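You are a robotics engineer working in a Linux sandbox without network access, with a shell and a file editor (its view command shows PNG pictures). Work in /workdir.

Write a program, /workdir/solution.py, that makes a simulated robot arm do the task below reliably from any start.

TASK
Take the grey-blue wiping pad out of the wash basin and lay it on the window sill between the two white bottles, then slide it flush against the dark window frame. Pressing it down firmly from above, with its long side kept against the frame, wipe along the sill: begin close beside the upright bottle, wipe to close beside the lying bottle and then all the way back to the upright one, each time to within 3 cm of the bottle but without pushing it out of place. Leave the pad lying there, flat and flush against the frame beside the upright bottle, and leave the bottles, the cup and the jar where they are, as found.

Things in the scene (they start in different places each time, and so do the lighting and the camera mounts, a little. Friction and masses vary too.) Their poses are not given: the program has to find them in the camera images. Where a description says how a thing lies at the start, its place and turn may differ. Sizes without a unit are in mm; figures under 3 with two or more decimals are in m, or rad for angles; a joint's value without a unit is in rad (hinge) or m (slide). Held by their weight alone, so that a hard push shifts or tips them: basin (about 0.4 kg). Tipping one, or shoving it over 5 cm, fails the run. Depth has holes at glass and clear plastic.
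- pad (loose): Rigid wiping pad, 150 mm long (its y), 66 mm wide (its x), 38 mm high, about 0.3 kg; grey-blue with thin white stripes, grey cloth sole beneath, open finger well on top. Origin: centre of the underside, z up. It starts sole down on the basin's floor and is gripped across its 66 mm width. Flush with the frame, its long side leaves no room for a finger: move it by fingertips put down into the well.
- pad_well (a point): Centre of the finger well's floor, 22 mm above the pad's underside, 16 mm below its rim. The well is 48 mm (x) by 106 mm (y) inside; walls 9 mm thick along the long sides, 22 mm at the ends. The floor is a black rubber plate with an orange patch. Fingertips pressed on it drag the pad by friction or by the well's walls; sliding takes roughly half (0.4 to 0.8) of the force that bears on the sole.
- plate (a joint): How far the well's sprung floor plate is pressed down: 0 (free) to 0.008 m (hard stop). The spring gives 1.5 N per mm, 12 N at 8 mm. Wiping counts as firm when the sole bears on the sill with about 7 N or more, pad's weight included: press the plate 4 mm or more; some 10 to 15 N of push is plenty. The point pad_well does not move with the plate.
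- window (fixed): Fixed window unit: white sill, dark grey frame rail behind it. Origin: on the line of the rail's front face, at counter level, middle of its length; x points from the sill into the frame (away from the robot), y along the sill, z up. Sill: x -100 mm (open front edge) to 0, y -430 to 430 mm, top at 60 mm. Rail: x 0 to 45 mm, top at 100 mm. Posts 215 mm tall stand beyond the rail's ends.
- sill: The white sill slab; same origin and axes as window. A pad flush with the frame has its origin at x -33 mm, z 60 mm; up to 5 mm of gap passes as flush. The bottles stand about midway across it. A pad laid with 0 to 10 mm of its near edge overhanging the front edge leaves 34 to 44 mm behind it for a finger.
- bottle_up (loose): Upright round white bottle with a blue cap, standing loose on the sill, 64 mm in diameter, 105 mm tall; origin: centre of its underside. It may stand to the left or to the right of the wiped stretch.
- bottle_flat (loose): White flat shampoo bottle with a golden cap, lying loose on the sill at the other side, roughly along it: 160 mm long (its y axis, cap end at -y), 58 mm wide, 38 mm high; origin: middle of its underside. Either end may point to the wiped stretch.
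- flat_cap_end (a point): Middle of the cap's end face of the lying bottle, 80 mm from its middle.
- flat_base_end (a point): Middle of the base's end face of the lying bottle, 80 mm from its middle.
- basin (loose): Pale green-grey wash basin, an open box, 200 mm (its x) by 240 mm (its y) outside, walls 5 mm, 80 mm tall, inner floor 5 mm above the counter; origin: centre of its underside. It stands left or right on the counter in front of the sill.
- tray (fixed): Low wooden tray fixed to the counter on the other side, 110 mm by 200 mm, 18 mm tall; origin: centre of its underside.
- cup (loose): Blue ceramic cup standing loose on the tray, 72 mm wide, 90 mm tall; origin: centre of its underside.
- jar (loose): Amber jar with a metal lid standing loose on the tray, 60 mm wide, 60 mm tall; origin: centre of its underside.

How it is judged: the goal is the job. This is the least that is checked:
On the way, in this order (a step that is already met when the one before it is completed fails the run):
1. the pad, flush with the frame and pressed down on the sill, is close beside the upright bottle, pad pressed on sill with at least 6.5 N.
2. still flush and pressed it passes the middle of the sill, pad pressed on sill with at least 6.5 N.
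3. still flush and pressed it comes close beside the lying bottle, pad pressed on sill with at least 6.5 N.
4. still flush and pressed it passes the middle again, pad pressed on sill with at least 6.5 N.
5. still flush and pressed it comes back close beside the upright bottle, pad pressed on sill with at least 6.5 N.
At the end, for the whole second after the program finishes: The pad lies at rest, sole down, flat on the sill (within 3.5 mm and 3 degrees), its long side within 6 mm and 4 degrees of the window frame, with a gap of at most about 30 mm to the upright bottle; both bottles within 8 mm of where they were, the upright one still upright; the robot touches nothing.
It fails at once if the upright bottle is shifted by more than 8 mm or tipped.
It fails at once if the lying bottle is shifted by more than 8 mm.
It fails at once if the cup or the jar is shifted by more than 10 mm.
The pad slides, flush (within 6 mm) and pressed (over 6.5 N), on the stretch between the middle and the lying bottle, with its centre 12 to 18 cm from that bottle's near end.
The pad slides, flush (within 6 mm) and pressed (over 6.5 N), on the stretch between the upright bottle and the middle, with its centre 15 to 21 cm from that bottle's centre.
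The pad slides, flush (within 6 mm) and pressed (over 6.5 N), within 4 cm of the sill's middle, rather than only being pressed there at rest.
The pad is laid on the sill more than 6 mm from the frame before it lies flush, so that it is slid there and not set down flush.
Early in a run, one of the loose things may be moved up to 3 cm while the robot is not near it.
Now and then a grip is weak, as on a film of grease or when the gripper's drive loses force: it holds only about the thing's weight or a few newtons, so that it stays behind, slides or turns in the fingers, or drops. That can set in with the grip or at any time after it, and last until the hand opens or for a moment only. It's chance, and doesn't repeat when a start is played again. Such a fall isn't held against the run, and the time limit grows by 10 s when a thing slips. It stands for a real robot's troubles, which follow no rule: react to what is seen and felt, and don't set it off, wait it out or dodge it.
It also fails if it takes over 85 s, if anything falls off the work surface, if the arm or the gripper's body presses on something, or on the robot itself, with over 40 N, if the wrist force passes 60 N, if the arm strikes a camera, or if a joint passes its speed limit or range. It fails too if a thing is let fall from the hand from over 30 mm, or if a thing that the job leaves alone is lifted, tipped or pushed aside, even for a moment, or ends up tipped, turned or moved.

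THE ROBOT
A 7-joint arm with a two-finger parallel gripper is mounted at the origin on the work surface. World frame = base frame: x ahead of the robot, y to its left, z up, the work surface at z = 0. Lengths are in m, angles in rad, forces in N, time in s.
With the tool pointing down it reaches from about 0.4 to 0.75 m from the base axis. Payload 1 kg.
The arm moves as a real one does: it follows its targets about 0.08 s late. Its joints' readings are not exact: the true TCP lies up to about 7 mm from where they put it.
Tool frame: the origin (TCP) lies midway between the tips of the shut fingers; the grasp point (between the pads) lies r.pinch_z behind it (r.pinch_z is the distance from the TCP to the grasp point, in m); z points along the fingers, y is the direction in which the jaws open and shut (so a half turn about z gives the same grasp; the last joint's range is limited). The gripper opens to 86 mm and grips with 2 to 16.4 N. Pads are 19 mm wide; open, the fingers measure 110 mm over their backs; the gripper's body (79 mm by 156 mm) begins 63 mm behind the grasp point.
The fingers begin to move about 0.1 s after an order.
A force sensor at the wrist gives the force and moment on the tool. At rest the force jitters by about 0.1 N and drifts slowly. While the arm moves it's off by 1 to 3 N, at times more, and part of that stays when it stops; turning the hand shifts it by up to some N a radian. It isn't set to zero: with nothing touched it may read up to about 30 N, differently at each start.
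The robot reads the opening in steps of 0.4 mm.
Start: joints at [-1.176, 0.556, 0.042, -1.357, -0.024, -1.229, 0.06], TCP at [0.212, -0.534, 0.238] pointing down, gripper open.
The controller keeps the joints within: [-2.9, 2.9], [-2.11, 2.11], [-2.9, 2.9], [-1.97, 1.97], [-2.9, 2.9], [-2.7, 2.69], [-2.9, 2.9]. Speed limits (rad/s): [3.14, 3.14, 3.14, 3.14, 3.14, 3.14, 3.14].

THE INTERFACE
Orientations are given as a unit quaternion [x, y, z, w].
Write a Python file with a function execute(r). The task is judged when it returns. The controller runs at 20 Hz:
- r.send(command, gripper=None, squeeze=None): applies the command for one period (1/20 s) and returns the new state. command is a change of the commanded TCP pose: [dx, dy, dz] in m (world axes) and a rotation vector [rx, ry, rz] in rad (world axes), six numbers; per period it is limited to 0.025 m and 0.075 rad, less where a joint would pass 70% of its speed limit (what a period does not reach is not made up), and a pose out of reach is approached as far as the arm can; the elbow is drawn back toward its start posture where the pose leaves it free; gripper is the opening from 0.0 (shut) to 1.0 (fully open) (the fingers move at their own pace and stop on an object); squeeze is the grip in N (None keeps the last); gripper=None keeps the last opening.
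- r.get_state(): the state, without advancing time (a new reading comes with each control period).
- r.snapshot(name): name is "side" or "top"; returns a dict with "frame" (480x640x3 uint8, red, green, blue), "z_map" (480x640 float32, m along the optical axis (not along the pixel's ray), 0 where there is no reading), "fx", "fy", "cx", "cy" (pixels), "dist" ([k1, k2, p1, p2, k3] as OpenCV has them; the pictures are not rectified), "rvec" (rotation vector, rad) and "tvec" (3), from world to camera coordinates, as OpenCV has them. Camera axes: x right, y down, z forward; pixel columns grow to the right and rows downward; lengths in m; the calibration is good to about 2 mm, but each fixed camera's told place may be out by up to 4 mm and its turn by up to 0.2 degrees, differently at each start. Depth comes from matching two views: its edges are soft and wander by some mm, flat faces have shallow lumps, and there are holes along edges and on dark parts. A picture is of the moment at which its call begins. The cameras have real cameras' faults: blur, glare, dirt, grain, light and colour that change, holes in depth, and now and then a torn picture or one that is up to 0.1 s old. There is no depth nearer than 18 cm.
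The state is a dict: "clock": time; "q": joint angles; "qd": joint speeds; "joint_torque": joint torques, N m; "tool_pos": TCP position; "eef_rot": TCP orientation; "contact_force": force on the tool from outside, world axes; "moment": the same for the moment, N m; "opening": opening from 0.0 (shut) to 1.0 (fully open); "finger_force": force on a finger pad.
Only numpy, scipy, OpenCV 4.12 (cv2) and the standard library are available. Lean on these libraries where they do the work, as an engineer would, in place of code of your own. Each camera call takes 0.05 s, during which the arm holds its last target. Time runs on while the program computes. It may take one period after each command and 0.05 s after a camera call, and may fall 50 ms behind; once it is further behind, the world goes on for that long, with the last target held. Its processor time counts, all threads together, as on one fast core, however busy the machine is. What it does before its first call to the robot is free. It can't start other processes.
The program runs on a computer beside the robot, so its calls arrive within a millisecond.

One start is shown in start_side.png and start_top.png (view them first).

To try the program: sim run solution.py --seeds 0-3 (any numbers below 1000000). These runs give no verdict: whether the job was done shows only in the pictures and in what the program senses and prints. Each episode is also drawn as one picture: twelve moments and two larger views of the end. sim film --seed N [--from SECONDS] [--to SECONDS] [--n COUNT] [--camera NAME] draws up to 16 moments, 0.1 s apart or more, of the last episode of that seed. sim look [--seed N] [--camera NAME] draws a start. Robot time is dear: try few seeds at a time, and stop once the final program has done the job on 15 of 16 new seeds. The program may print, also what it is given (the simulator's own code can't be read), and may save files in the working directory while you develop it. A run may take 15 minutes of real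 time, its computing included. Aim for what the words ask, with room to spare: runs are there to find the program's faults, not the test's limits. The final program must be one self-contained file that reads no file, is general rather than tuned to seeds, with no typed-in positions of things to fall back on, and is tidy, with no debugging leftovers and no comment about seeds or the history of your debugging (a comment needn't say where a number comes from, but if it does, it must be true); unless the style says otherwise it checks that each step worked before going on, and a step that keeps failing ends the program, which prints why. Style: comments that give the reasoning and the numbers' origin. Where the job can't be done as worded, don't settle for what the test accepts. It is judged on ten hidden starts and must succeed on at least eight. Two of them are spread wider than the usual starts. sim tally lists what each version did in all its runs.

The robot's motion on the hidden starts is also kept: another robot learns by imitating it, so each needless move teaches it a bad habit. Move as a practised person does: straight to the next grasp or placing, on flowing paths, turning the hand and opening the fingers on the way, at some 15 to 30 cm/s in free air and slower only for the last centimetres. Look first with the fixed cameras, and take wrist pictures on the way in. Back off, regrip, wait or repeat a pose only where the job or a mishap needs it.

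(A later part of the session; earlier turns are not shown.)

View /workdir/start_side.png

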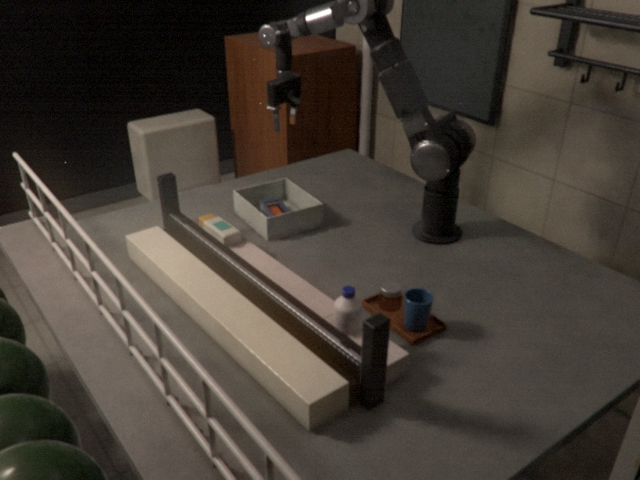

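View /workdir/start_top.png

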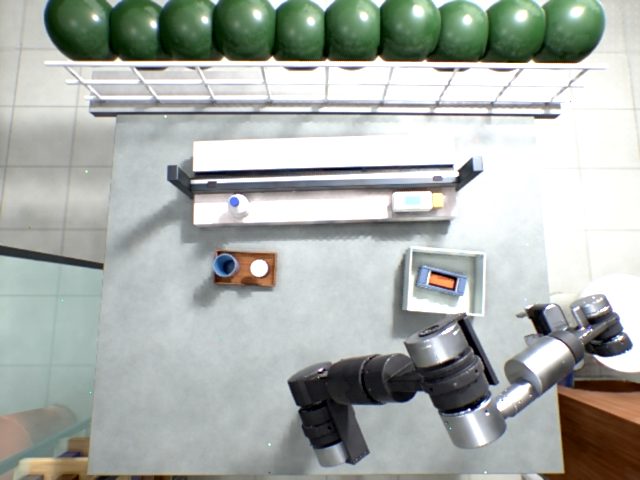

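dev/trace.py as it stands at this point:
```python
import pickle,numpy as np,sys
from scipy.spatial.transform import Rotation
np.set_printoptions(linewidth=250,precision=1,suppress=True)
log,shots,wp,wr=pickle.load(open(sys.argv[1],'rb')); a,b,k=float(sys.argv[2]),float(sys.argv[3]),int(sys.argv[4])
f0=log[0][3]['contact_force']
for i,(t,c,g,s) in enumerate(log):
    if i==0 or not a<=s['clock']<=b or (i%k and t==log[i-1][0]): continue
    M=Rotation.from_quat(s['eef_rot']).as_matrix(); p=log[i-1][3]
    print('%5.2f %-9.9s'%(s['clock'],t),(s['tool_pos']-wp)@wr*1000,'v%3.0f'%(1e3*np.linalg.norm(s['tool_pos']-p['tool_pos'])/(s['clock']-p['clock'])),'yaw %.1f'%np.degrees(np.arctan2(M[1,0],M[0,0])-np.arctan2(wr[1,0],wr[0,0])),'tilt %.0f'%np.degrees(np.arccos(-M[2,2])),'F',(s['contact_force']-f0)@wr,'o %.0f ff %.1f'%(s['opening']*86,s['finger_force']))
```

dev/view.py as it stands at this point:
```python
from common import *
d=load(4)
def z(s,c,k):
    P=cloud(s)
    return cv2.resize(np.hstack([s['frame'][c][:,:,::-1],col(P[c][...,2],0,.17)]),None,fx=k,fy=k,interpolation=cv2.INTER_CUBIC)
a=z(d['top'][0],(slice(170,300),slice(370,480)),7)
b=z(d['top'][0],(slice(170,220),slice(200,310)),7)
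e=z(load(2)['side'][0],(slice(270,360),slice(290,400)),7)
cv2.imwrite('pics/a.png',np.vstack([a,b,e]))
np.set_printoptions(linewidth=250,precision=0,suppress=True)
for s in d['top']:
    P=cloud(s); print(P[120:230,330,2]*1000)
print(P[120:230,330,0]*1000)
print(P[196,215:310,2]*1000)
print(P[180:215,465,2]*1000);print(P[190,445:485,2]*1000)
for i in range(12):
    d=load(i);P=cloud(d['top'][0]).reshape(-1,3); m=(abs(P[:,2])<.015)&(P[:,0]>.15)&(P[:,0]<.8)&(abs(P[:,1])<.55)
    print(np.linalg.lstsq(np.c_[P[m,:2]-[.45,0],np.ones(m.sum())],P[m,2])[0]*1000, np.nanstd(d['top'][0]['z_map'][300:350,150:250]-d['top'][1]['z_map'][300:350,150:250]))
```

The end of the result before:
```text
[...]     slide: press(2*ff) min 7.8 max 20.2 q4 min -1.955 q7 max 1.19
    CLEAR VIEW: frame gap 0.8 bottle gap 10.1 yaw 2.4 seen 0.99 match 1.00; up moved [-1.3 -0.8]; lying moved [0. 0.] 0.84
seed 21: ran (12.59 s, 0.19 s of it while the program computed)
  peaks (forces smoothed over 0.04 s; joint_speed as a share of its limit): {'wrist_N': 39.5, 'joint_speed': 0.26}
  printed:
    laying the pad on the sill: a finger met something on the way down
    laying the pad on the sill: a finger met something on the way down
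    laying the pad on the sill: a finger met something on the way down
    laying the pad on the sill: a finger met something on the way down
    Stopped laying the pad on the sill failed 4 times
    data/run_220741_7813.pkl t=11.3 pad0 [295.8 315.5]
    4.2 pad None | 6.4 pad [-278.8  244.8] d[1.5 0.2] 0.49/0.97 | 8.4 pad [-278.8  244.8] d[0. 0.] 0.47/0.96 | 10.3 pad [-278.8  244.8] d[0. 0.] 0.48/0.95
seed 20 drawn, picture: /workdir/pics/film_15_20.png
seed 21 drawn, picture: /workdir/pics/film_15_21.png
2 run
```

```bash
cd /workdir; python3 dev/trace.py data/run_220741_7814.pkl 0 20 2; python3 dev/trace.py data/run_220741_7813.pkl 4 7 2
cat > dev/shots.py <<'E'
import pickle,numpy as np,sys,cv2
ims=[]
for f in sys.argv[1:]:
  log,shots,wp,wr=pickle.load(open(f,'rb'))
  for t,s,x in shots:
    im=cv2.resize(x['frame'][120:370,150:550,::-1],None,fx=1.2,fy=1.2); cv2.putText(im,'%s %.1f'%(t,s['clock'] if s else 0),(3,14),0,.5,(0,0,255),1); ims.append(im)
while len(ims)%4: ims.append(ims[0]*0)
cv2.imwrite('pics/a.png',np.vstack([np.hstack(ims[i:i+4]) for i in range(0,len(ims),4)]))
E
python3 dev/shots.py data/run_220741_7814.pkl data/run_220741_7813.pkl
```

View /workdir/pics/a.png

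```text
 0.41 reach_for [-472.1 -576.1  236.6] v 19 yaw -68.4 tilt 0 F [-0.1  0.4 -0.3] o 86 ff 0.0
 0.51 reach_for [-471.7 -573.6  236.8] v 49 yaw -67.7 tilt 0 F [-0.7 -0.9 -0.1] o 86 ff 0.0
 0.61 reach_for [-468.  -561.6  234.9] v144 yaw -65.6 tilt 0 F [-0.4 -0.9 -1. ] o 86 ff 0.0
 0.71 reach_for [-463.5 -544.4  232.9] v190 yaw -62.5 tilt 0 F [-1.3 -0.3  0.4] o 86 ff 0.0
 0.81 reach_for [-456.6 -522.7  230.4] v241 yaw -58.5 tilt 0 F [-1.9 -0.3 -0.6] o 86 ff 0.0
 0.91 reach_for [-448.6 -500.9  227.7] v229 yaw -54.3 tilt 0 F [-1.3 -0.7 -0.9] o 86 ff 0.0
 1.01 reach_for [-442.2 -479.9  224.8] v221 yaw -50.2 tilt 0 F [-0.4  0.3  0.6] o 86 ff 0.0
 1.11 reach_for [-435.4 -458.9  221.9] v223 yaw -46.1 tilt 0 F [-0.8 -0.3  0.3] o 86 ff 0.0
 1.21 reach_for [-428.2 -438.1  219.1] v222 yaw -42.1 tilt 0 F [-3.1  0.9  0.6] o 86 ff 0.0
 1.31 reach_for [-420.2 -417.4  216.3] v224 yaw -38.1 tilt 0 F [-2.5 -0.8 -0.4] o 86 ff 0.0
 1.41 reach_for [-411.3 -396.9  213.5] v225 yaw -34.2 tilt 0 F [-0.9 -1.1  0. ] o 86 ff 0.0
 1.51 reach_for [-401.7 -376.6  210.9] v227 yaw -30.3 tilt 0 F [-1.7 -1.8 -0.4] o 86 ff 0.0
 1.61 reach_for [-391.4 -356.5  208.3] v228 yaw -26.5 tilt 0 F [-2.5 -2.1 -0.6] o 86 ff 0.0
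 1.71 reach_for [-380.4 -336.7  205.7] v228 yaw -22.7 tilt 0 F [-1.9 -1.  -0.1] o 86 ff 0.0
 1.81 reach_for [-367.  -316.   203.2] v256 yaw -18.7 tilt 0 F [-2.3 -0.2 -1.1] o 86 ff 0.0
 1.91 reach_for [-354.2 -296.5  200.9] v223 yaw -14.9 tilt 0 F [-1.1 -0.4 -0.7] o 86 ff 0.0
 2.01 reach_for [-341.9 -277.5  199.6] v231 yaw -11.4 tilt 0 F [-2.9 -1.2  0.8] o 86 ff 0.0
 2.11 reach_for [-329.  -258.4  198.9] v228 yaw -7.9 tilt 1 F [-2.  -1.5  0.5] o 86 ff 0.0
 2.21 reach_for [-316.5 -239.   196.4] v232 yaw -4.4 tilt 1 F [-2.5 -2.7  0.4] o 86 ff 0.0
 2.31 reach_for [-305.3 -219.1  193.4] v231 yaw -0.8 tilt 1 F [-1.9 -3.9  0.1] o 86 ff 0.0
 2.41 reach_for [-295.6 -198.1  190.5] v232 yaw 2.7 tilt 1 F [-3.1 -1.9 -0.1] o 86 ff 0.0
 2.51 reach_for [-287.6 -176.5  187.7] v232 yaw 6.2 tilt 1 F [-2.4 -2.8 -0.4] o 86 ff 0.0
 2.61 reach_for [-281.3 -154.2  185. ] v233 yaw 9.8 tilt 1 F [-2.6 -4.  -0.4] o 86 ff 0.0
 2.71 reach_for [-276.7 -131.4  182.5] v234 yaw 13.3 tilt 1 F [-2.2 -2.3  0.5] o 86 ff 0.0
 2.81 reach_for [-274.3 -108.1  180. ] v236 yaw 16.7 tilt 1 F [-2.5 -2.9  0.5] o 86 ff 0.0
 2.91 reach_for [-272.2  -84.9  177.6] v233 yaw 20.1 tilt 0 F [-1.5 -3.4  0.9] o 86 ff 0.0
 3.01 reach_for [-273.1  -61.2  175.1] v237 yaw 23.4 tilt 0 F [-2.8 -4.2 -0.1] o 86 ff 0.0
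 3.11 reach_for [-274.8  -37.7  172.9] v239 yaw 26.6 tilt 1 F [-1.2 -4.   0.4] o 86 ff 0.0
 3.21 reach_for [-276.5  -14.1  170.7] v238 yaw 29.9 tilt 1 F [-2.6 -4.7  0.2] o 86 ff 0.0
 3.31 reach_for [-278.9    9.3  168.4] v237 yaw 33.1 tilt 1 F [-2.1 -4.2 -0. ] o 86 ff 0.0
 3.41 reach_for [-280.2   32.5  166.4] v230 yaw 36.3 tilt 1 F [-2.  -4.6  0.7] o 86 ff 0.0
 3.51 reach_for [-281.8   54.7  164.1] v233 yaw 39.4 tilt 1 F [-2.2 -5.1 -0.6] o 86 ff 0.0
 3.61 reach_for [-283.4   78.4  161.9] v223 yaw 42.9 tilt 0 F [-1.8 -5.1  0.1] o 86 ff 0.0
 3.71 reach_for [-286.5   99.3  159.3] v220 yaw 46.2 tilt 0 F [-1.7 -5.   0.1] o 86 ff 0.0
 3.81 reach_for [-289.   121.3  155.8] v227 yaw 49.9 tilt 0 F [-1.7 -5.8 -0.2] o 86 ff 0.0
 3.91 reach_for [-288.9  144.8  153.7] v237 yaw 53.8 tilt 0 F [-1.1 -5.7  0.2] o 86 ff 0.0
 4.01 reach_for [-289.8  167.5  151.3] v226 yaw 57.7 tilt 0 F [-0.5 -4.2  0.4] o 86 ff 0.0
 4.11 reach_for [-291.2  190.   148.5] v232 yaw 61.9 tilt 0 F [-1.4 -5.8 -0.3] o 86 ff 0.0
 4.21 reach_for [-292.8  213.3  144.6] v234 yaw 66.3 tilt 0 F [-0.3 -6.3 -0. ] o 86 ff 0.0
 4.36 reach_for [-295.7  234.1  140.7] v 29 yaw 70.7 tilt 0 F [-1.7 -8.1  0.2] o 86 ff 0.0
 4.46 reach_for [-295.6  255.3  138.2] v269 yaw 74.7 tilt 0 F [ 0.7 -6.3 -0.5] o 86 ff 0.0
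 4.56 reach_for [-299.7  280.8  135.6] v239 yaw 79.3 tilt 0 F [ 0.5 -3.2  1.1] o 86 ff 0.0
 4.66 reach_for [-301.3  300.7  132.4] v200 yaw 83.2 tilt 0 F [ 0.3 -5.9 -0. ] o 86 ff 0.0
 4.76 reach_for [-303.3  314.1  123.2] v160 yaw 86.0 tilt 0 F [-0.3 -5.5  1.2] o 86 ff 0.0
 4.86 reach_for [-303.4  321.7  105.7] v204 yaw 87.3 tilt 0 F [-0.2 -6.1 -0.3] o 86 ff 0.0
 4.96 reach_for [-304.5  324.    87.8] v174 yaw 87.7 tilt 0 F [-1.3 -5.7 -0.8] o 86 ff 0.0
 5.06 reach_for [-303.   321.2   72.1] v157 yaw 87.6 tilt 0 F [ 0.1 -7.1  1.1] o 86 ff 0.0
 5.16 reach_for [-303.2  320.    57.2] v144 yaw 87.6 tilt 0 F [ 1.  -5.7 -0.9] o 86 ff 0.0
 5.26 reach_for [-303.2  317.8   48. ] v 77 yaw 87.7 tilt 0 F [-0.2 -6.  -0.2] o 86 ff 0.0
 5.36 reach_for [-302.   316.5   42.8] v 55 yaw 87.5 tilt 0 F [ 0.  -6.9  0.4] o 86 ff 0.0
 5.46 reach_for [-302.7  315.9   36.1] v 71 yaw 87.4 tilt 0 F [-0.2 -6.3  0.5] o 86 ff 0.0
 5.56 reach_for [-303.3  315.7   28.8] v 73 yaw 87.3 tilt 0 F [-0.2 -6.1  0.2] o 86 ff 0.0
 5.66 reach_for [-303.5  315.6   21.6] v 71 yaw 87.3 tilt 0 F [-0.6 -6.3  0.2] o 86 ff 0.0
 5.76 grip_pad  [-304.7  314.9   16.7] v 41 yaw 87.3 tilt 0 F [-0.3 -6.2 -0.2] o 86 ff 0.0
 5.86 grip_pad  [-304.6  314.8   17. ] v 11 yaw 87.3 tilt 0 F [-0.1 -5.7  0.1] o 82 ff 0.0
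 5.96 grip_pad  [-306.4  313.9   16.6] v 28 yaw 87.3 tilt 0 F [-2.8 -7.3  1.1] o 66 ff 6.6
 6.11 lay_pad   [-305.6  313.7   16.7] v  6 yaw 87.2 tilt 0 F [-0.4 -6.  -2.4] o 66 ff 16.4
 6.21 lay_pad   [-304.7  314.5   17.8] v 21 yaw 87.2 tilt 0 F [ 0.4 -6.2 -3. ] o 66 ff 16.4
 6.31 lay_pad   [-306.5  313.8   23.6] v 90 yaw 87.2 tilt 1 F [-0.5 -5.8 -4.7] o 66 ff 16.4
 6.41 lay_pad   [-305.   315.2   42. ] v211 yaw 87.2 tilt 1 F [-0.1 -5.9 -3.7] o 66 ff 16.4
 6.51 lay_pad   [-303.9  316.2   66.7] v258 yaw 87.2 tilt 1 F [ 0.1 -6.1 -4.3] o 66 ff 16.4
 6.61 lay_pad   [-302.8  317.1   93.8] v268 yaw 87.2 tilt 0 F [ 0.1 -6.2 -2. ] o 66 ff 16.4
 6.71 lay_pad   [-300.8  318.   113.7] v172 yaw 87.7 tilt 0 F [-1.9 -4.2 -1.6] o 66 ff 16.4
 6.81 lay_pad   [-292.4  309.1  122.6] v173 yaw 88.0 tilt 0 F [-0.9 -4.8 -2.6] o 66 ff 16.4
 6.91 lay_pad   [-275.8  291.8  124.3] v260 yaw 88.1 tilt 0 F [ 0.  -5.7 -4.2] o 66 ff 16.4
 7.01 lay_pad   [-254.7  271.4  125.8] v298 yaw 88.1 tilt 0 F [-0.  -6.3 -0.7] o 66 ff 16.4
 7.11 lay_pad   [-235.1  252.9  124.2] v260 yaw 88.2 tilt 0 F [-0.3 -6.5 -4.2] o 66 ff 16.4
 7.21 lay_pad   [-216.5  235.6  122.4] v257 yaw 88.4 tilt 0 F [ 1.1 -5.6 -3.1] o 66 ff 16.4
 7.31 lay_pad   [-196.8  217.8  121.1] v267 yaw 88.4 tilt 0 F [ 0.2 -5.3 -3.9] o 66 ff 16.4
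 7.41 lay_pad   [-176.5  199.8  119.9] v276 yaw 88.4 tilt 0 F [ 0.1 -5.9 -2.8] o 66 ff 16.4
 7.51 lay_pad   [-155.7  183.7  118.7] v258 yaw 88.6 tilt 0 F [ 0.2 -6.6 -2.6] o 66 ff 16.4
 7.61 lay_pad   [-135.3  169.7  117.2] v247 yaw 88.9 tilt 0 F [ 0.2 -6.5 -4.2] o 66 ff 16.4
 7.71 lay_pad   [-113.7  156.2  115.8] v258 yaw 89.2 tilt 0 F [ 0.2 -5.9 -3.1] o 66 ff 16.4
 7.81 lay_pad   [-93.2 143.6 114.3] v229 yaw 89.3 tilt 0 F [ 1.  -6.4 -3.4] o 66 ff 16.4
 7.91 lay_pad   [-78.8 135.6 110.8] v149 yaw 89.4 tilt 0 F [ 1.1 -6.5 -1.9] o 66 ff 16.4
 8.01 lay_pad   [-74.5 133.9  99.4] v142 yaw 89.7 tilt 0 F [ 0.2 -6.6 -2.1] o 66 ff 16.4
 8.11 lay_pad   [-74.  137.7  86.1] v121 yaw 89.9 tilt 0 F [ 0.1 -5.1 -3.3] o 66 ff 16.4
 8.21 lay_pad   [-73.8 137.1  78.5] v 73 yaw 89.9 tilt 0 F [ 0.8 -5.9 -3.8] o 66 ff 16.4
 8.31 lay_pad   [-75.1 136.6  75. ] v 24 yaw 90.0 tilt 0 F [-0.8 -6.8 -3.5] o 66 ff 16.4
 8.41 lay_pad   [-74.1 138.6  74.2] v 19 yaw 90.1 tilt 0 F [ 0.4 -5.7 -2.8] o 66 ff 16.4
 8.51 lay_pad   [-74.5 136.5  71.7] v 42 yaw 90.1 tilt 0 F [ 0.1 -6.6 -2.4] o 66 ff 16.4
 8.61 lay_pad   [-74.  135.4  71.2] v  8 yaw 90.1 tilt 0 F [-0.9 -5.9  3.5] o 66 ff 16.4
 8.71 lay_pad   [-73.9 135.3  71. ] v  1 yaw 90.1 tilt 0 F [ 0.6 -5.8  1.6] o 66 ff 16.4
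 8.81 lay_pad   [-75.5 134.6  69.9] v 24 yaw 90.0 tilt 0 F [-0.3 -6.5 -0.2] o 75 ff 0.0
 8.86 enter_wel [-75.4 134.5  69.6] v  6 yaw 90.0 tilt 0 F [ 0.4 -6.2  0. ] o 77 ff 0.0
 8.91 enter_wel [-76.4 134.3  69.9] v 20 yaw 90.0 tilt 0 F [-0.7 -6.3  0.2] o 78 ff 0.0
 9.01 enter_wel [-77.3 134.6  72.3] v 36 yaw 90.0 tilt 1 F [ 0.4 -5.8 -1.5] o 78 ff 0.0
 9.11 enter_wel [-77.2 133.9  86.5] v187 yaw 89.9 tilt 1 F [ 0.3 -7.  -1.1] o 78 ff 0.0
 9.21 enter_wel [-73.1 134.6 108.5] v214 yaw 89.7 tilt 0 F [ 0.7 -5.6  1.2] o 78 ff 0.0
 9.31 enter_wel [-71.1 136.3 118.3] v 55 yaw 87.0 tilt 0 F [ 0.1 -5.8  1.6] o 78 ff 0.0
 9.41 enter_wel [-74.  136.6 117.2] v 35 yaw 82.1 tilt 0 F [-1.2 -5.6  0.1] o 67 ff 0.0
 9.51 enter_wel [-71.6 136.9 119.8] v 31 yaw 75.2 tilt 0 F [-0.4 -6.2  0.4] o 59 ff 0.0
 9.61 enter_wel [-71.9 136.9 118.5] v 18 yaw 67.5 tilt 0 F [-1.  -6.   0.2] o 58 ff 0.0
 9.71 enter_wel [-71.7 137.2 117.6] v  8 yaw 59.7 tilt 0 F [-2.1 -5.8  0.3] o 58 ff 0.0
 9.81 enter_wel [-71.3 137.3 117.1] v  7 yaw 51.9 tilt 0 F [-2.4 -5.   0.4] o 58 ff 0.0
 9.91 enter_wel [-70.8 137.4 116.8] v  6 yaw 44.0 tilt 0 F [-1.7 -5.2 -0.3] o 58 ff 0.0
10.01 enter_wel [-70.3 137.5 116.5] v  5 yaw 36.2 tilt 0 F [-2.  -4.7 -0.3] o 58 ff 0.0
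10.11 enter_wel [-69.9 137.6 116.3] v  5 yaw 28.4 tilt 0 F [-2.7 -4.7 -0.7] o 58 ff 0.0
10.21 enter_wel [-69.3 137.7 116.2] v  5 yaw 20.5 tilt 0 F [-2.7 -3.9 -0.5] o 58 ff 0.0
10.31 enter_wel [-68.8 137.9 116.2] v  5 yaw 12.9 tilt 0 F [-2.5 -4.1 -0.2] o 58 ff 0.0
10.41 enter_wel [-68.5 138.1 116. ] v  4 yaw 6.9 tilt 0 F [-3.1 -3.9  0.5] o 58 ff 0.0
10.51 enter_wel [-68.2 138.1 116. ] v  2 yaw 3.1 tilt 0 F [-2.5 -3.2 -0.2] o 58 ff 0.0
10.61 enter_wel [-68.1 137.8 116.1] v  5 yaw 1.5 tilt 0 F [-2.8 -2.5 -0. ] o 58 ff 0.0
10.71 enter_wel [-67.8 137.8 115.8] v  9 yaw 0.7 tilt 0 F [-2.3 -2.5  0.2] o 58 ff 0.0
10.86 enter_wel [-67.3 138.2 114.5] v  9 yaw 0.1 tilt 0 F [-3.  -2.8  0. ] o 58 ff 0.0
10.96 enter_wel [-65.8 137.8 112.9] v 31 yaw 0.1 tilt 0 F [-2.4 -2.6 -0.1] o 58 ff 0.0
11.06 enter_wel [-64.7 135.2 106.8] v 80 yaw -0.0 tilt 0 F [-2.5 -2.7 -0.2] o 58 ff 0.0
11.16 enter_wel [-66.  133.5  98.7] v 79 yaw -0.1 tilt 0 F [-2.4 -2.6  0.2] o 58 ff 0.0
11.26 enter_wel [-66.5 135.1  92.1] v 65 yaw -0.0 tilt 0 F [-2.6 -2.3  0.4] o 58 ff 0.0
11.36 enter_wel [-67.1 135.4  87. ] v 46 yaw -0.0 tilt 0 F [-2.9 -2.6 -0.3] o 58 ff 0.0
11.46 enter_wel [-66.7 134.8  86.5] v 15 yaw -0.0 tilt 0 F [-2.2 -3.1  0.3] o 62 ff 0.0
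11.56 enter_wel [-67.1 134.7  84.9] v 27 yaw -0.0 tilt 0 F [-2.3 -3.1  0.1] o 78 ff 0.0
11.61 press     [-67.4 135.3  84.2] v 19 yaw -0.1 tilt 0 F [-2.7 -1.7  0.3] o 83 ff 0.3
11.66 press     [-67.1 135.9  83.9] v 15 yaw -0.0 tilt 0 F [-2.6 -1.6  1.1] o 85 ff 0.3
11.76 press     [-66.8 136.3  81.8] v 23 yaw 0.0 tilt 0 F [-2.4 -1.3  0.8] o 86 ff 0.6
11.86 press     [-66.5 135.7  80.3] v 18 yaw -0.0 tilt 0 F [-2.9 -0.9  0.9] o 86 ff 0.5
11.96 press     [-66.3 135.6  78.6] v 13 yaw -0.0 tilt 0 F [-3.3 -1.4  2.5] o 86 ff 1.3
12.06 press     [-66.2 135.6  77.4] v 16 yaw -0.1 tilt 0 F [-4.9 -1.3  4.8] o 86 ff 2.3
12.16 press     [-66.2 135.5  74.8] v 29 yaw -0.1 tilt 0 F [-5.  -1.1  8.1] o 86 ff 4.3
12.31 slide     [-66.2 135.5  73.2] v  5 yaw -0.1 tilt 0 F [-6.3 -1.1 10.4] o 86 ff 5.5
12.41 slide     [-64.2 135.6  71.8] v 39 yaw -0.0 tilt 0 F [-7.3 -3.5 11.9] o 86 ff 6.2
12.51 slide     [-55.8 139.1  72. ] v109 yaw -0.3 tilt 0 F [-5.8 -5.4  9.5] o 86 ff 5.4
12.61 slide     [-48.2 147.   72. ] v107 yaw -0.4 tilt 0 F [-4.9 -5.1 10.6] o 86 ff 5.3
12.71 slide     [-41.9 155.1  71.8] v101 yaw -0.5 tilt 0 F [-4.5 -5.7  9.8] o 86 ff 5.5
12.81 slide     [-36.  161.9  71.6] v 84 yaw -0.4 tilt 0 F [-4.7 -5.5 10.6] o 86 ff 5.6
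12.91 slide     [-32.2 165.8  71.4] v 44 yaw -0.4 tilt 0 F [-5.3 -5.8 11.5] o 86 ff 5.7
13.01 slide     [-31.  167.2  71.4] v  7 yaw -0.0 tilt 1 F [-7.1 -7.1 12.5] o 86 ff 6.2
13.11 slide     [-30.8 167.2  71.4] v  5 yaw 0.1 tilt 1 F [-11.3  -7.3  15. ] o 86 ff 7.6
13.26 slide     [-30.5 167.2  71.3] v  1 yaw 0.3 tilt 1 F [-13.6  -7.5  17. ] o 86 ff 8.4
13.36 slide     [-30.5 167.1  71.3] v  1 yaw 0.4 tilt 1 F [-13.   -2.4  20. ] o 86 ff 10.0
13.46 slide     [-30.2 166.9  71.7] v 11 yaw 0.2 tilt 0 F [-8.3  5.5 15.2] o 86 ff 9.5
13.56 slide     [-30.2 153.6  71.8] v177 yaw 0.4 tilt 0 F [-6.2  4.1 11.4] o 86 ff 8.2
13.66 slide     [-30.2 133.4  71.6] v185 yaw 0.2 tilt 0 F [-7.2  1.3 12.3] o 86 ff 7.5
13.76 slide     [-30.1 120.5  71.8] v123 yaw 0.2 tilt 0 F [-7.1  2.2 12.5] o 86 ff 7.8
13.86 slide     [-30.1 104.9  71.7] v169 yaw 0.2 tilt 0 F [-6.8  2.7 10. ] o 86 ff 7.5
13.96 slide     [-30.1  88.4  71.7] v157 yaw 0.2 tilt 0 F [-7.2  2.1 11.9] o 86 ff 7.4
14.06 slide     [-30.   74.7  71.8] v135 yaw 0.2 tilt 0 F [-6.9  2.5 11.2] o 86 ff 7.6
14.16 slide     [-30.   59.7  71.8] v155 yaw 0.2 tilt 0 F [-8.2  2.8 11.9] o 86 ff 7.5
14.26 slide     [-29.9  44.1  71.8] v154 yaw 0.2 tilt 0 F [-7.8  2.8 11.6] o 86 ff 7.4
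14.36 slide     [-29.9  29.   71.8] v150 yaw 0.2 tilt 0 F [-6.4  2.8 10.9] o 86 ff 7.2
14.46 slide     [-29.8  13.8  71.8] v153 yaw 0.2 tilt 0 F [-6.4  2.2 12.3] o 86 ff 7.1
14.56 slide     [-29.8  -1.3  71.7] v150 yaw 0.2 tilt 1 F [-7.2  1.9 11.2] o 86 ff 7.1
14.66 slide     [-29.7 -16.3  71.7] v151 yaw 0.2 tilt 1 F [-6.8  2.1 11.7] o 86 ff 7.1
14.76 slide     [-29.6 -31.4  71.8] v151 yaw 0.2 tilt 1 F [-6.4  1.5 11.2] o 86 ff 7.0
14.86 slide     [-29.6 -46.6  71.7] v151 yaw 0.2 tilt 1 F [-7.9  2.4 11.8] o 86 ff 7.0
14.96 slide     [-29.5 -61.5  71.7] v149 yaw 0.2 tilt 1 F [-7.1  2.3 12.3] o 86 ff 7.0
15.06 slide     [-29.4 -76.6  71.7] v151 yaw 0.2 tilt 0 F [-5.7  2.2 12.3] o 86 ff 6.9
15.16 slide     [-29.4 -91.9  71.7] v153 yaw 0.2 tilt 0 F [-5.8  0.9 10.9] o 86 ff 6.6
15.26 slide     [ -29.3 -107.3   72.6] v155 yaw 0.1 tilt 0 F [-4.3  0.7  8.4] o 86 ff 4.9
15.36 slide     [ -29.2 -121.    74. ] v128 yaw 0.1 tilt 0 F [-5.7  0.7  8.6] o 86 ff 3.9
15.46 slide     [ -29.1 -130.1   73.5] v 78 yaw 0.1 tilt 0 F [-6.   1.   8.7] o 86 ff 4.3
15.56 slide     [ -29.1 -135.3   73.2] v 45 yaw 0.1 tilt 0 F [-6.6  2.   8.6] o 86 ff 4.5
15.66 slide     [ -29.1 -138.5   72.9] v 29 yaw 0.1 tilt 0 F [-6.5  1.4  9.1] o 86 ff 4.8
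15.81 slide     [ -29.1 -140.5   72.6] v 10 yaw 0.1 tilt 0 F [-6.8  1.8  9.9] o 86 ff 5.0
15.91 slide     [ -29.1 -140.5   72.6] v  1 yaw 0.1 tilt 0 F [-7.2  1.1  9.8] o 86 ff 4.9
16.01 slide     [ -28.8 -140.4   73.1] v  9 yaw 0.2 tilt 1 F [-7.6 -5.8  9.1] o 86 ff 4.7
16.11 slide     [ -29.1 -135.2   72.3] v 91 yaw -0.0 tilt 1 F [-8.6 -8.8 10.5] o 86 ff 5.5
16.21 slide     [ -28.9 -118.2   71.6] v184 yaw 0.3 tilt 1 F [-8.8 -7.7 14.3] o 86 ff 7.7
16.31 slide     [ -28.9 -102.2   71.6] v153 yaw 0.4 tilt 1 F [-9.3 -7.9 15.1] o 86 ff 7.3
16.41 slide     [-28.9 -87.4  71.6] v155 yaw 0.5 tilt 1 F [-7.8 -9.7 13.1] o 86 ff 6.6
16.51 slide     [-28.9 -71.2  71.7] v162 yaw 0.6 tilt 1 F [-7.5 -7.8 12.9] o 86 ff 6.1
16.61 slide     [-28.9 -56.1  71.7] v145 yaw 0.7 tilt 1 F [-6.6 -7.9 11.5] o 86 ff 5.8
16.71 slide     [-29.  -41.5  71.7] v146 yaw 0.7 tilt 1 F [-8.  -7.4 11.5] o 86 ff 5.8
16.81 slide     [-29.  -26.5  71.7] v150 yaw 0.7 tilt 1 F [-7.3 -7.8 11.9] o 86 ff 5.7
16.91 slide     [-29.2 -11.6  71.7] v150 yaw 0.7 tilt 1 F [-6.6 -7.6 11.3] o 86 ff 5.7
17.01 slide     [-29.3   3.3  72.4] v149 yaw 0.7 tilt 1 F [-6.1 -7.2 10.8] o 86 ff 5.2
17.11 slide     [-29.2  17.8  73.9] v143 yaw 0.7 tilt 1 F [-6.6 -6.7  8.6] o 86 ff 4.1
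17.21 slide     [-29.2  32.9  73.8] v154 yaw 0.8 tilt 1 F [-6.9 -6.3  9. ] o 86 ff 4.2
17.31 slide     [-29.1  48.   73.5] v149 yaw 0.9 tilt 1 F [-7.1 -7.4  8.9] o 86 ff 4.4
17.41 slide     [-29.1  62.6  73.1] v146 yaw 1.0 tilt 1 F [-6.9 -7.4  8.7] o 86 ff 4.7
17.51 slide     [-29.   77.3  72.9] v148 yaw 1.1 tilt 1 F [-8.2 -7.8 10.2] o 86 ff 4.8
17.61 slide     [-29.   92.3  72.7] v150 yaw 1.2 tilt 1 F [-7.7 -8.5 10.1] o 86 ff 5.0
17.71 slide     [-28.9 107.3  72.6] v151 yaw 1.3 tilt 1 F [-8.3 -7.4  9.9] o 86 ff 5.0
17.81 slide     [-28.8 122.4  72.5] v151 yaw 1.4 tilt 1 F [-8.1 -7.6 10.5] o 86 ff 5.1
17.91 slide     [-28.8 137.5  72.4] v151 yaw 1.5 tilt 1 F [-7.9 -7.8  9.2] o 86 ff 5.2
18.01 slide     [-28.7 151.8  72.2] v137 yaw 1.7 tilt 1 F [-8.2 -7.2 10.2] o 86 ff 5.3
18.11 slide     [-28.6 162.1  72. ] v 92 yaw 1.8 tilt 1 F [-8.2 -7.5 10.9] o 86 ff 5.3
18.21 slide     [-28.6 168.6  72. ] v 57 yaw 1.8 tilt 1 F [-8.3 -7.4 10.5] o 86 ff 5.3
18.31 slide     [-28.5 172.6  72. ] v 36 yaw 1.9 tilt 1 F [-7.6 -7.5 10.8] o 86 ff 5.3
18.46 let_go    [-28.5 174.9  72. ] v 10 yaw 2.0 tilt 1 F [-7.6 -7.4 10.5] o 86 ff 5.3
18.56 let_go    [-28.5 174.9  71.4] v 13 yaw 1.9 tilt 1 F [-7.3 -6.2 11.9] o 86 ff 5.8
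18.66 let_go    [-28.5 174.8  71.4] v  1 yaw 2.0 tilt 1 F [-4.8 -6.2 13.1] o 86 ff 6.7
18.76 let_go    [-28.6 174.8  72.2] v 13 yaw 2.0 tilt 0 F [-3.9 -6.2  9.4] o 86 ff 5.1
18.86 let_go    [-29.8 174.9  77. ] v 65 yaw 1.7 tilt 0 F [-0.1 -3.2  2.5] o 86 ff 1.6
18.96 let_go    [-36.8 176.8  88.4] v155 yaw 2.0 tilt 1 F [-3.1 -2.3 -2.3] o 75 ff 0.0
19.06 let_go    [-34.  178.6 113.4] v275 yaw 2.0 tilt 1 F [-3.1 -2.5  0.5] o 71 ff 0.0
19.16 let_go    [-31.2 180.6 134.7] v183 yaw 1.9 tilt 0 F [-1.7 -3.3  1. ] o 70 ff 0.0
19.26 let_go    [-32.1 183.4 144.4] v 80 yaw 2.1 tilt 1 F [-2.1 -2.6  0. ] o 70 ff 0.0
19.41 execute   [-30.8 183.  149.2] v 23 yaw 2.0 tilt 0 F [-2.2 -3.   0. ] o 70 ff 0.0
19.51 execute   [-31.8 184.1 151.7] v 42 yaw 2.1 tilt 0 F [-2.5 -2.5 -0.8] o 70 ff 0.0
19.61 execute   [-31.4 184.7 162.7] v136 yaw 2.2 tilt 0 F [-2.1 -2.9 -1.4] o 70 ff 0.0
19.71 execute   [-30.  183.6 181.6] v203 yaw 2.1 tilt 0 F [-2.3 -2.6 -1.2] o 70 ff 0.0
19.81 execute   [-30.4 181.  201.5] v193 yaw 2.1 tilt 0 F [-1.8 -1.9  1.1] o 70 ff 0.0
19.91 execute   [-34.2 172.8 215. ] v158 yaw 2.4 tilt 1 F [-2.2 -1.9  2.1] o 70 ff 0.0
 4.09 reach_for [-200.3  134.7  153.6] v214 yaw 81.3 tilt 0 F [-2.  -2.6  0.7] o 86 ff 0.0
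 4.19 reach_for [-211.5  152.3  151.1] v211 yaw 85.9 tilt 1 F [-1.3 -1.6 -0.2] o 86 ff 0.0
 4.34 reach_for [-228.1  175.1  147.5] v180 yaw 91.8 tilt 1 F [-3.6  1.9  0.6] o 86 ff 0.0
 4.44 reach_for [-234.9  183.2  144.7] v183 yaw 95.2 tilt 1 F [-0.4 -3.7  1.1] o 86 ff 0.0
 4.54 reach_for [-248.4  203.   142.4] v211 yaw 100.1 tilt 1 F [-1.1 -1.3  1.2] o 86 ff 0.0
 4.64 reach_for [-261.   218.7  139.7] v217 yaw 104.7 tilt 0 F [-1.9  0.4 -0.9] o 86 ff 0.0
 4.74 reach_for [-272.   234.2  135.5] v181 yaw 108.8 tilt 0 F [-1.8 -0.3  1. ] o 86 ff 0.0
 4.84 reach_for [-278.3  243.1  122.6] v181 yaw 111.3 tilt 0 F [-1.  -1.8  1.9] o 86 ff 0.0
 4.94 reach_for [-282.6  247.2  101.5] v221 yaw 112.8 tilt 2 F [-2.1  0.4  0.1] o 86 ff 0.0
 5.04 reach_for [-282.1  245.3   84.1] v165 yaw 112.8 tilt 3 F [-0.7 -0.9  0.8] o 86 ff 0.0
 5.14 reach_for [-281.5  245.2   68.7] v155 yaw 112.9 tilt 3 F [-1.   0.4  0.4] o 86 ff 0.0
 5.24 reach_for [-281.1  244.4   55.7] v119 yaw 112.8 tilt 4 F [-1.3 -1.6 -1.4] o 86 ff 0.0
 5.34 reach_for [-280.1  244.5   48.8] v 60 yaw 112.6 tilt 4 F [-1.3 -1.8  0.3] o 86 ff 0.0
 5.44 reach_for [-279.1  245.3   42.8] v 64 yaw 112.6 tilt 4 F [-1.4 -0.2  1.3] o 86 ff 0.0
 5.54 reach_for [-279.3  245.1   37.9] v 28 yaw 112.6 tilt 5 F [-3.1  0.  26. ] o 86 ff 13.1
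 5.59 recover   [-279.4  245.    37.5] v  8 yaw 112.5 tilt 5 F [-4.6 -1.4 39.1] o 86 ff 19.4
 5.64 recover   [-279.2  245.1   37.7] v  6 yaw 112.5 tilt 5 F [-5.1 -1.5 31.7] o 86 ff 15.8
 5.74 recover   [-279.2  245.3   38.2] v  5 yaw 112.6 tilt 5 F [-3.4 -2.1 15.4] o 86 ff 7.7
 5.84 recover   [-279.3  245.1   41.5] v 56 yaw 112.6 tilt 4 F [-0.6 -1.9 -1.3] o 86 ff 0.0
 5.94 recover   [-279.8  243.7   57.6] v187 yaw 112.5 tilt 4 F [-2.1 -1.1 -0.4] o 86 ff 0.0
 6.04 recover   [-280.   243.5   81. ] v250 yaw 112.5 tilt 3 F [-3.3 -3.1 -0.6] o 86 ff 0.0
 6.14 recover   [-278.9  244.9  107.6] v263 yaw 112.5 tilt 2 F [-2.3 -0.6  1.4] o 86 ff 0.0
 6.24 recover   [-278.7  245.4  126.8] v168 yaw 112.4 tilt 0 F [-2.4 -1.5  1.3] o 86 ff 0.0
 6.34 recover   [-279.2  245.   137.5] v 87 yaw 112.4 tilt 0 F [-2.1 -1.6  1.1] o 86 ff 0.0
 6.44 recover   [-278.9  245.5  140.3] v 10 yaw 112.4 tilt 0 F [-1.5 -1.1  0.4] o 86 ff 0.0
 6.54 reach_for [-279.2  245.1  140.4] v  6 yaw 112.4 tilt 0 F [-1.3 -1.3  0.1] o 86 ff 0.0
 6.59 reach_for [-279.1  245.   140.4] v  3 yaw 112.3 tilt 0 F [-1.1 -1.   0. ] o 86 ff 0.0
 6.69 reach_for [-276.2  248.2  138.2] v 78 yaw 111.9 tilt 1 F [-1.3 -1.7  2. ] o 86 ff 0.0
 6.79 reach_for [-276.1  248.9  123.4] v182 yaw 111.6 tilt 0 F [-2.  -2.   1.1] o 86 ff 0.0
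 6.89 reach_for [-277.5  247.8  102.1] v213 yaw 111.6 tilt 1 F [-0.7 -0.  -0.9] o 86 ff 0.0
 6.99 reach_for [-278.4  246.9   84.5] v165 yaw 111.7 tilt 2 F [-1.7 -0.9 -0.9] o 86 ff 0.0
```

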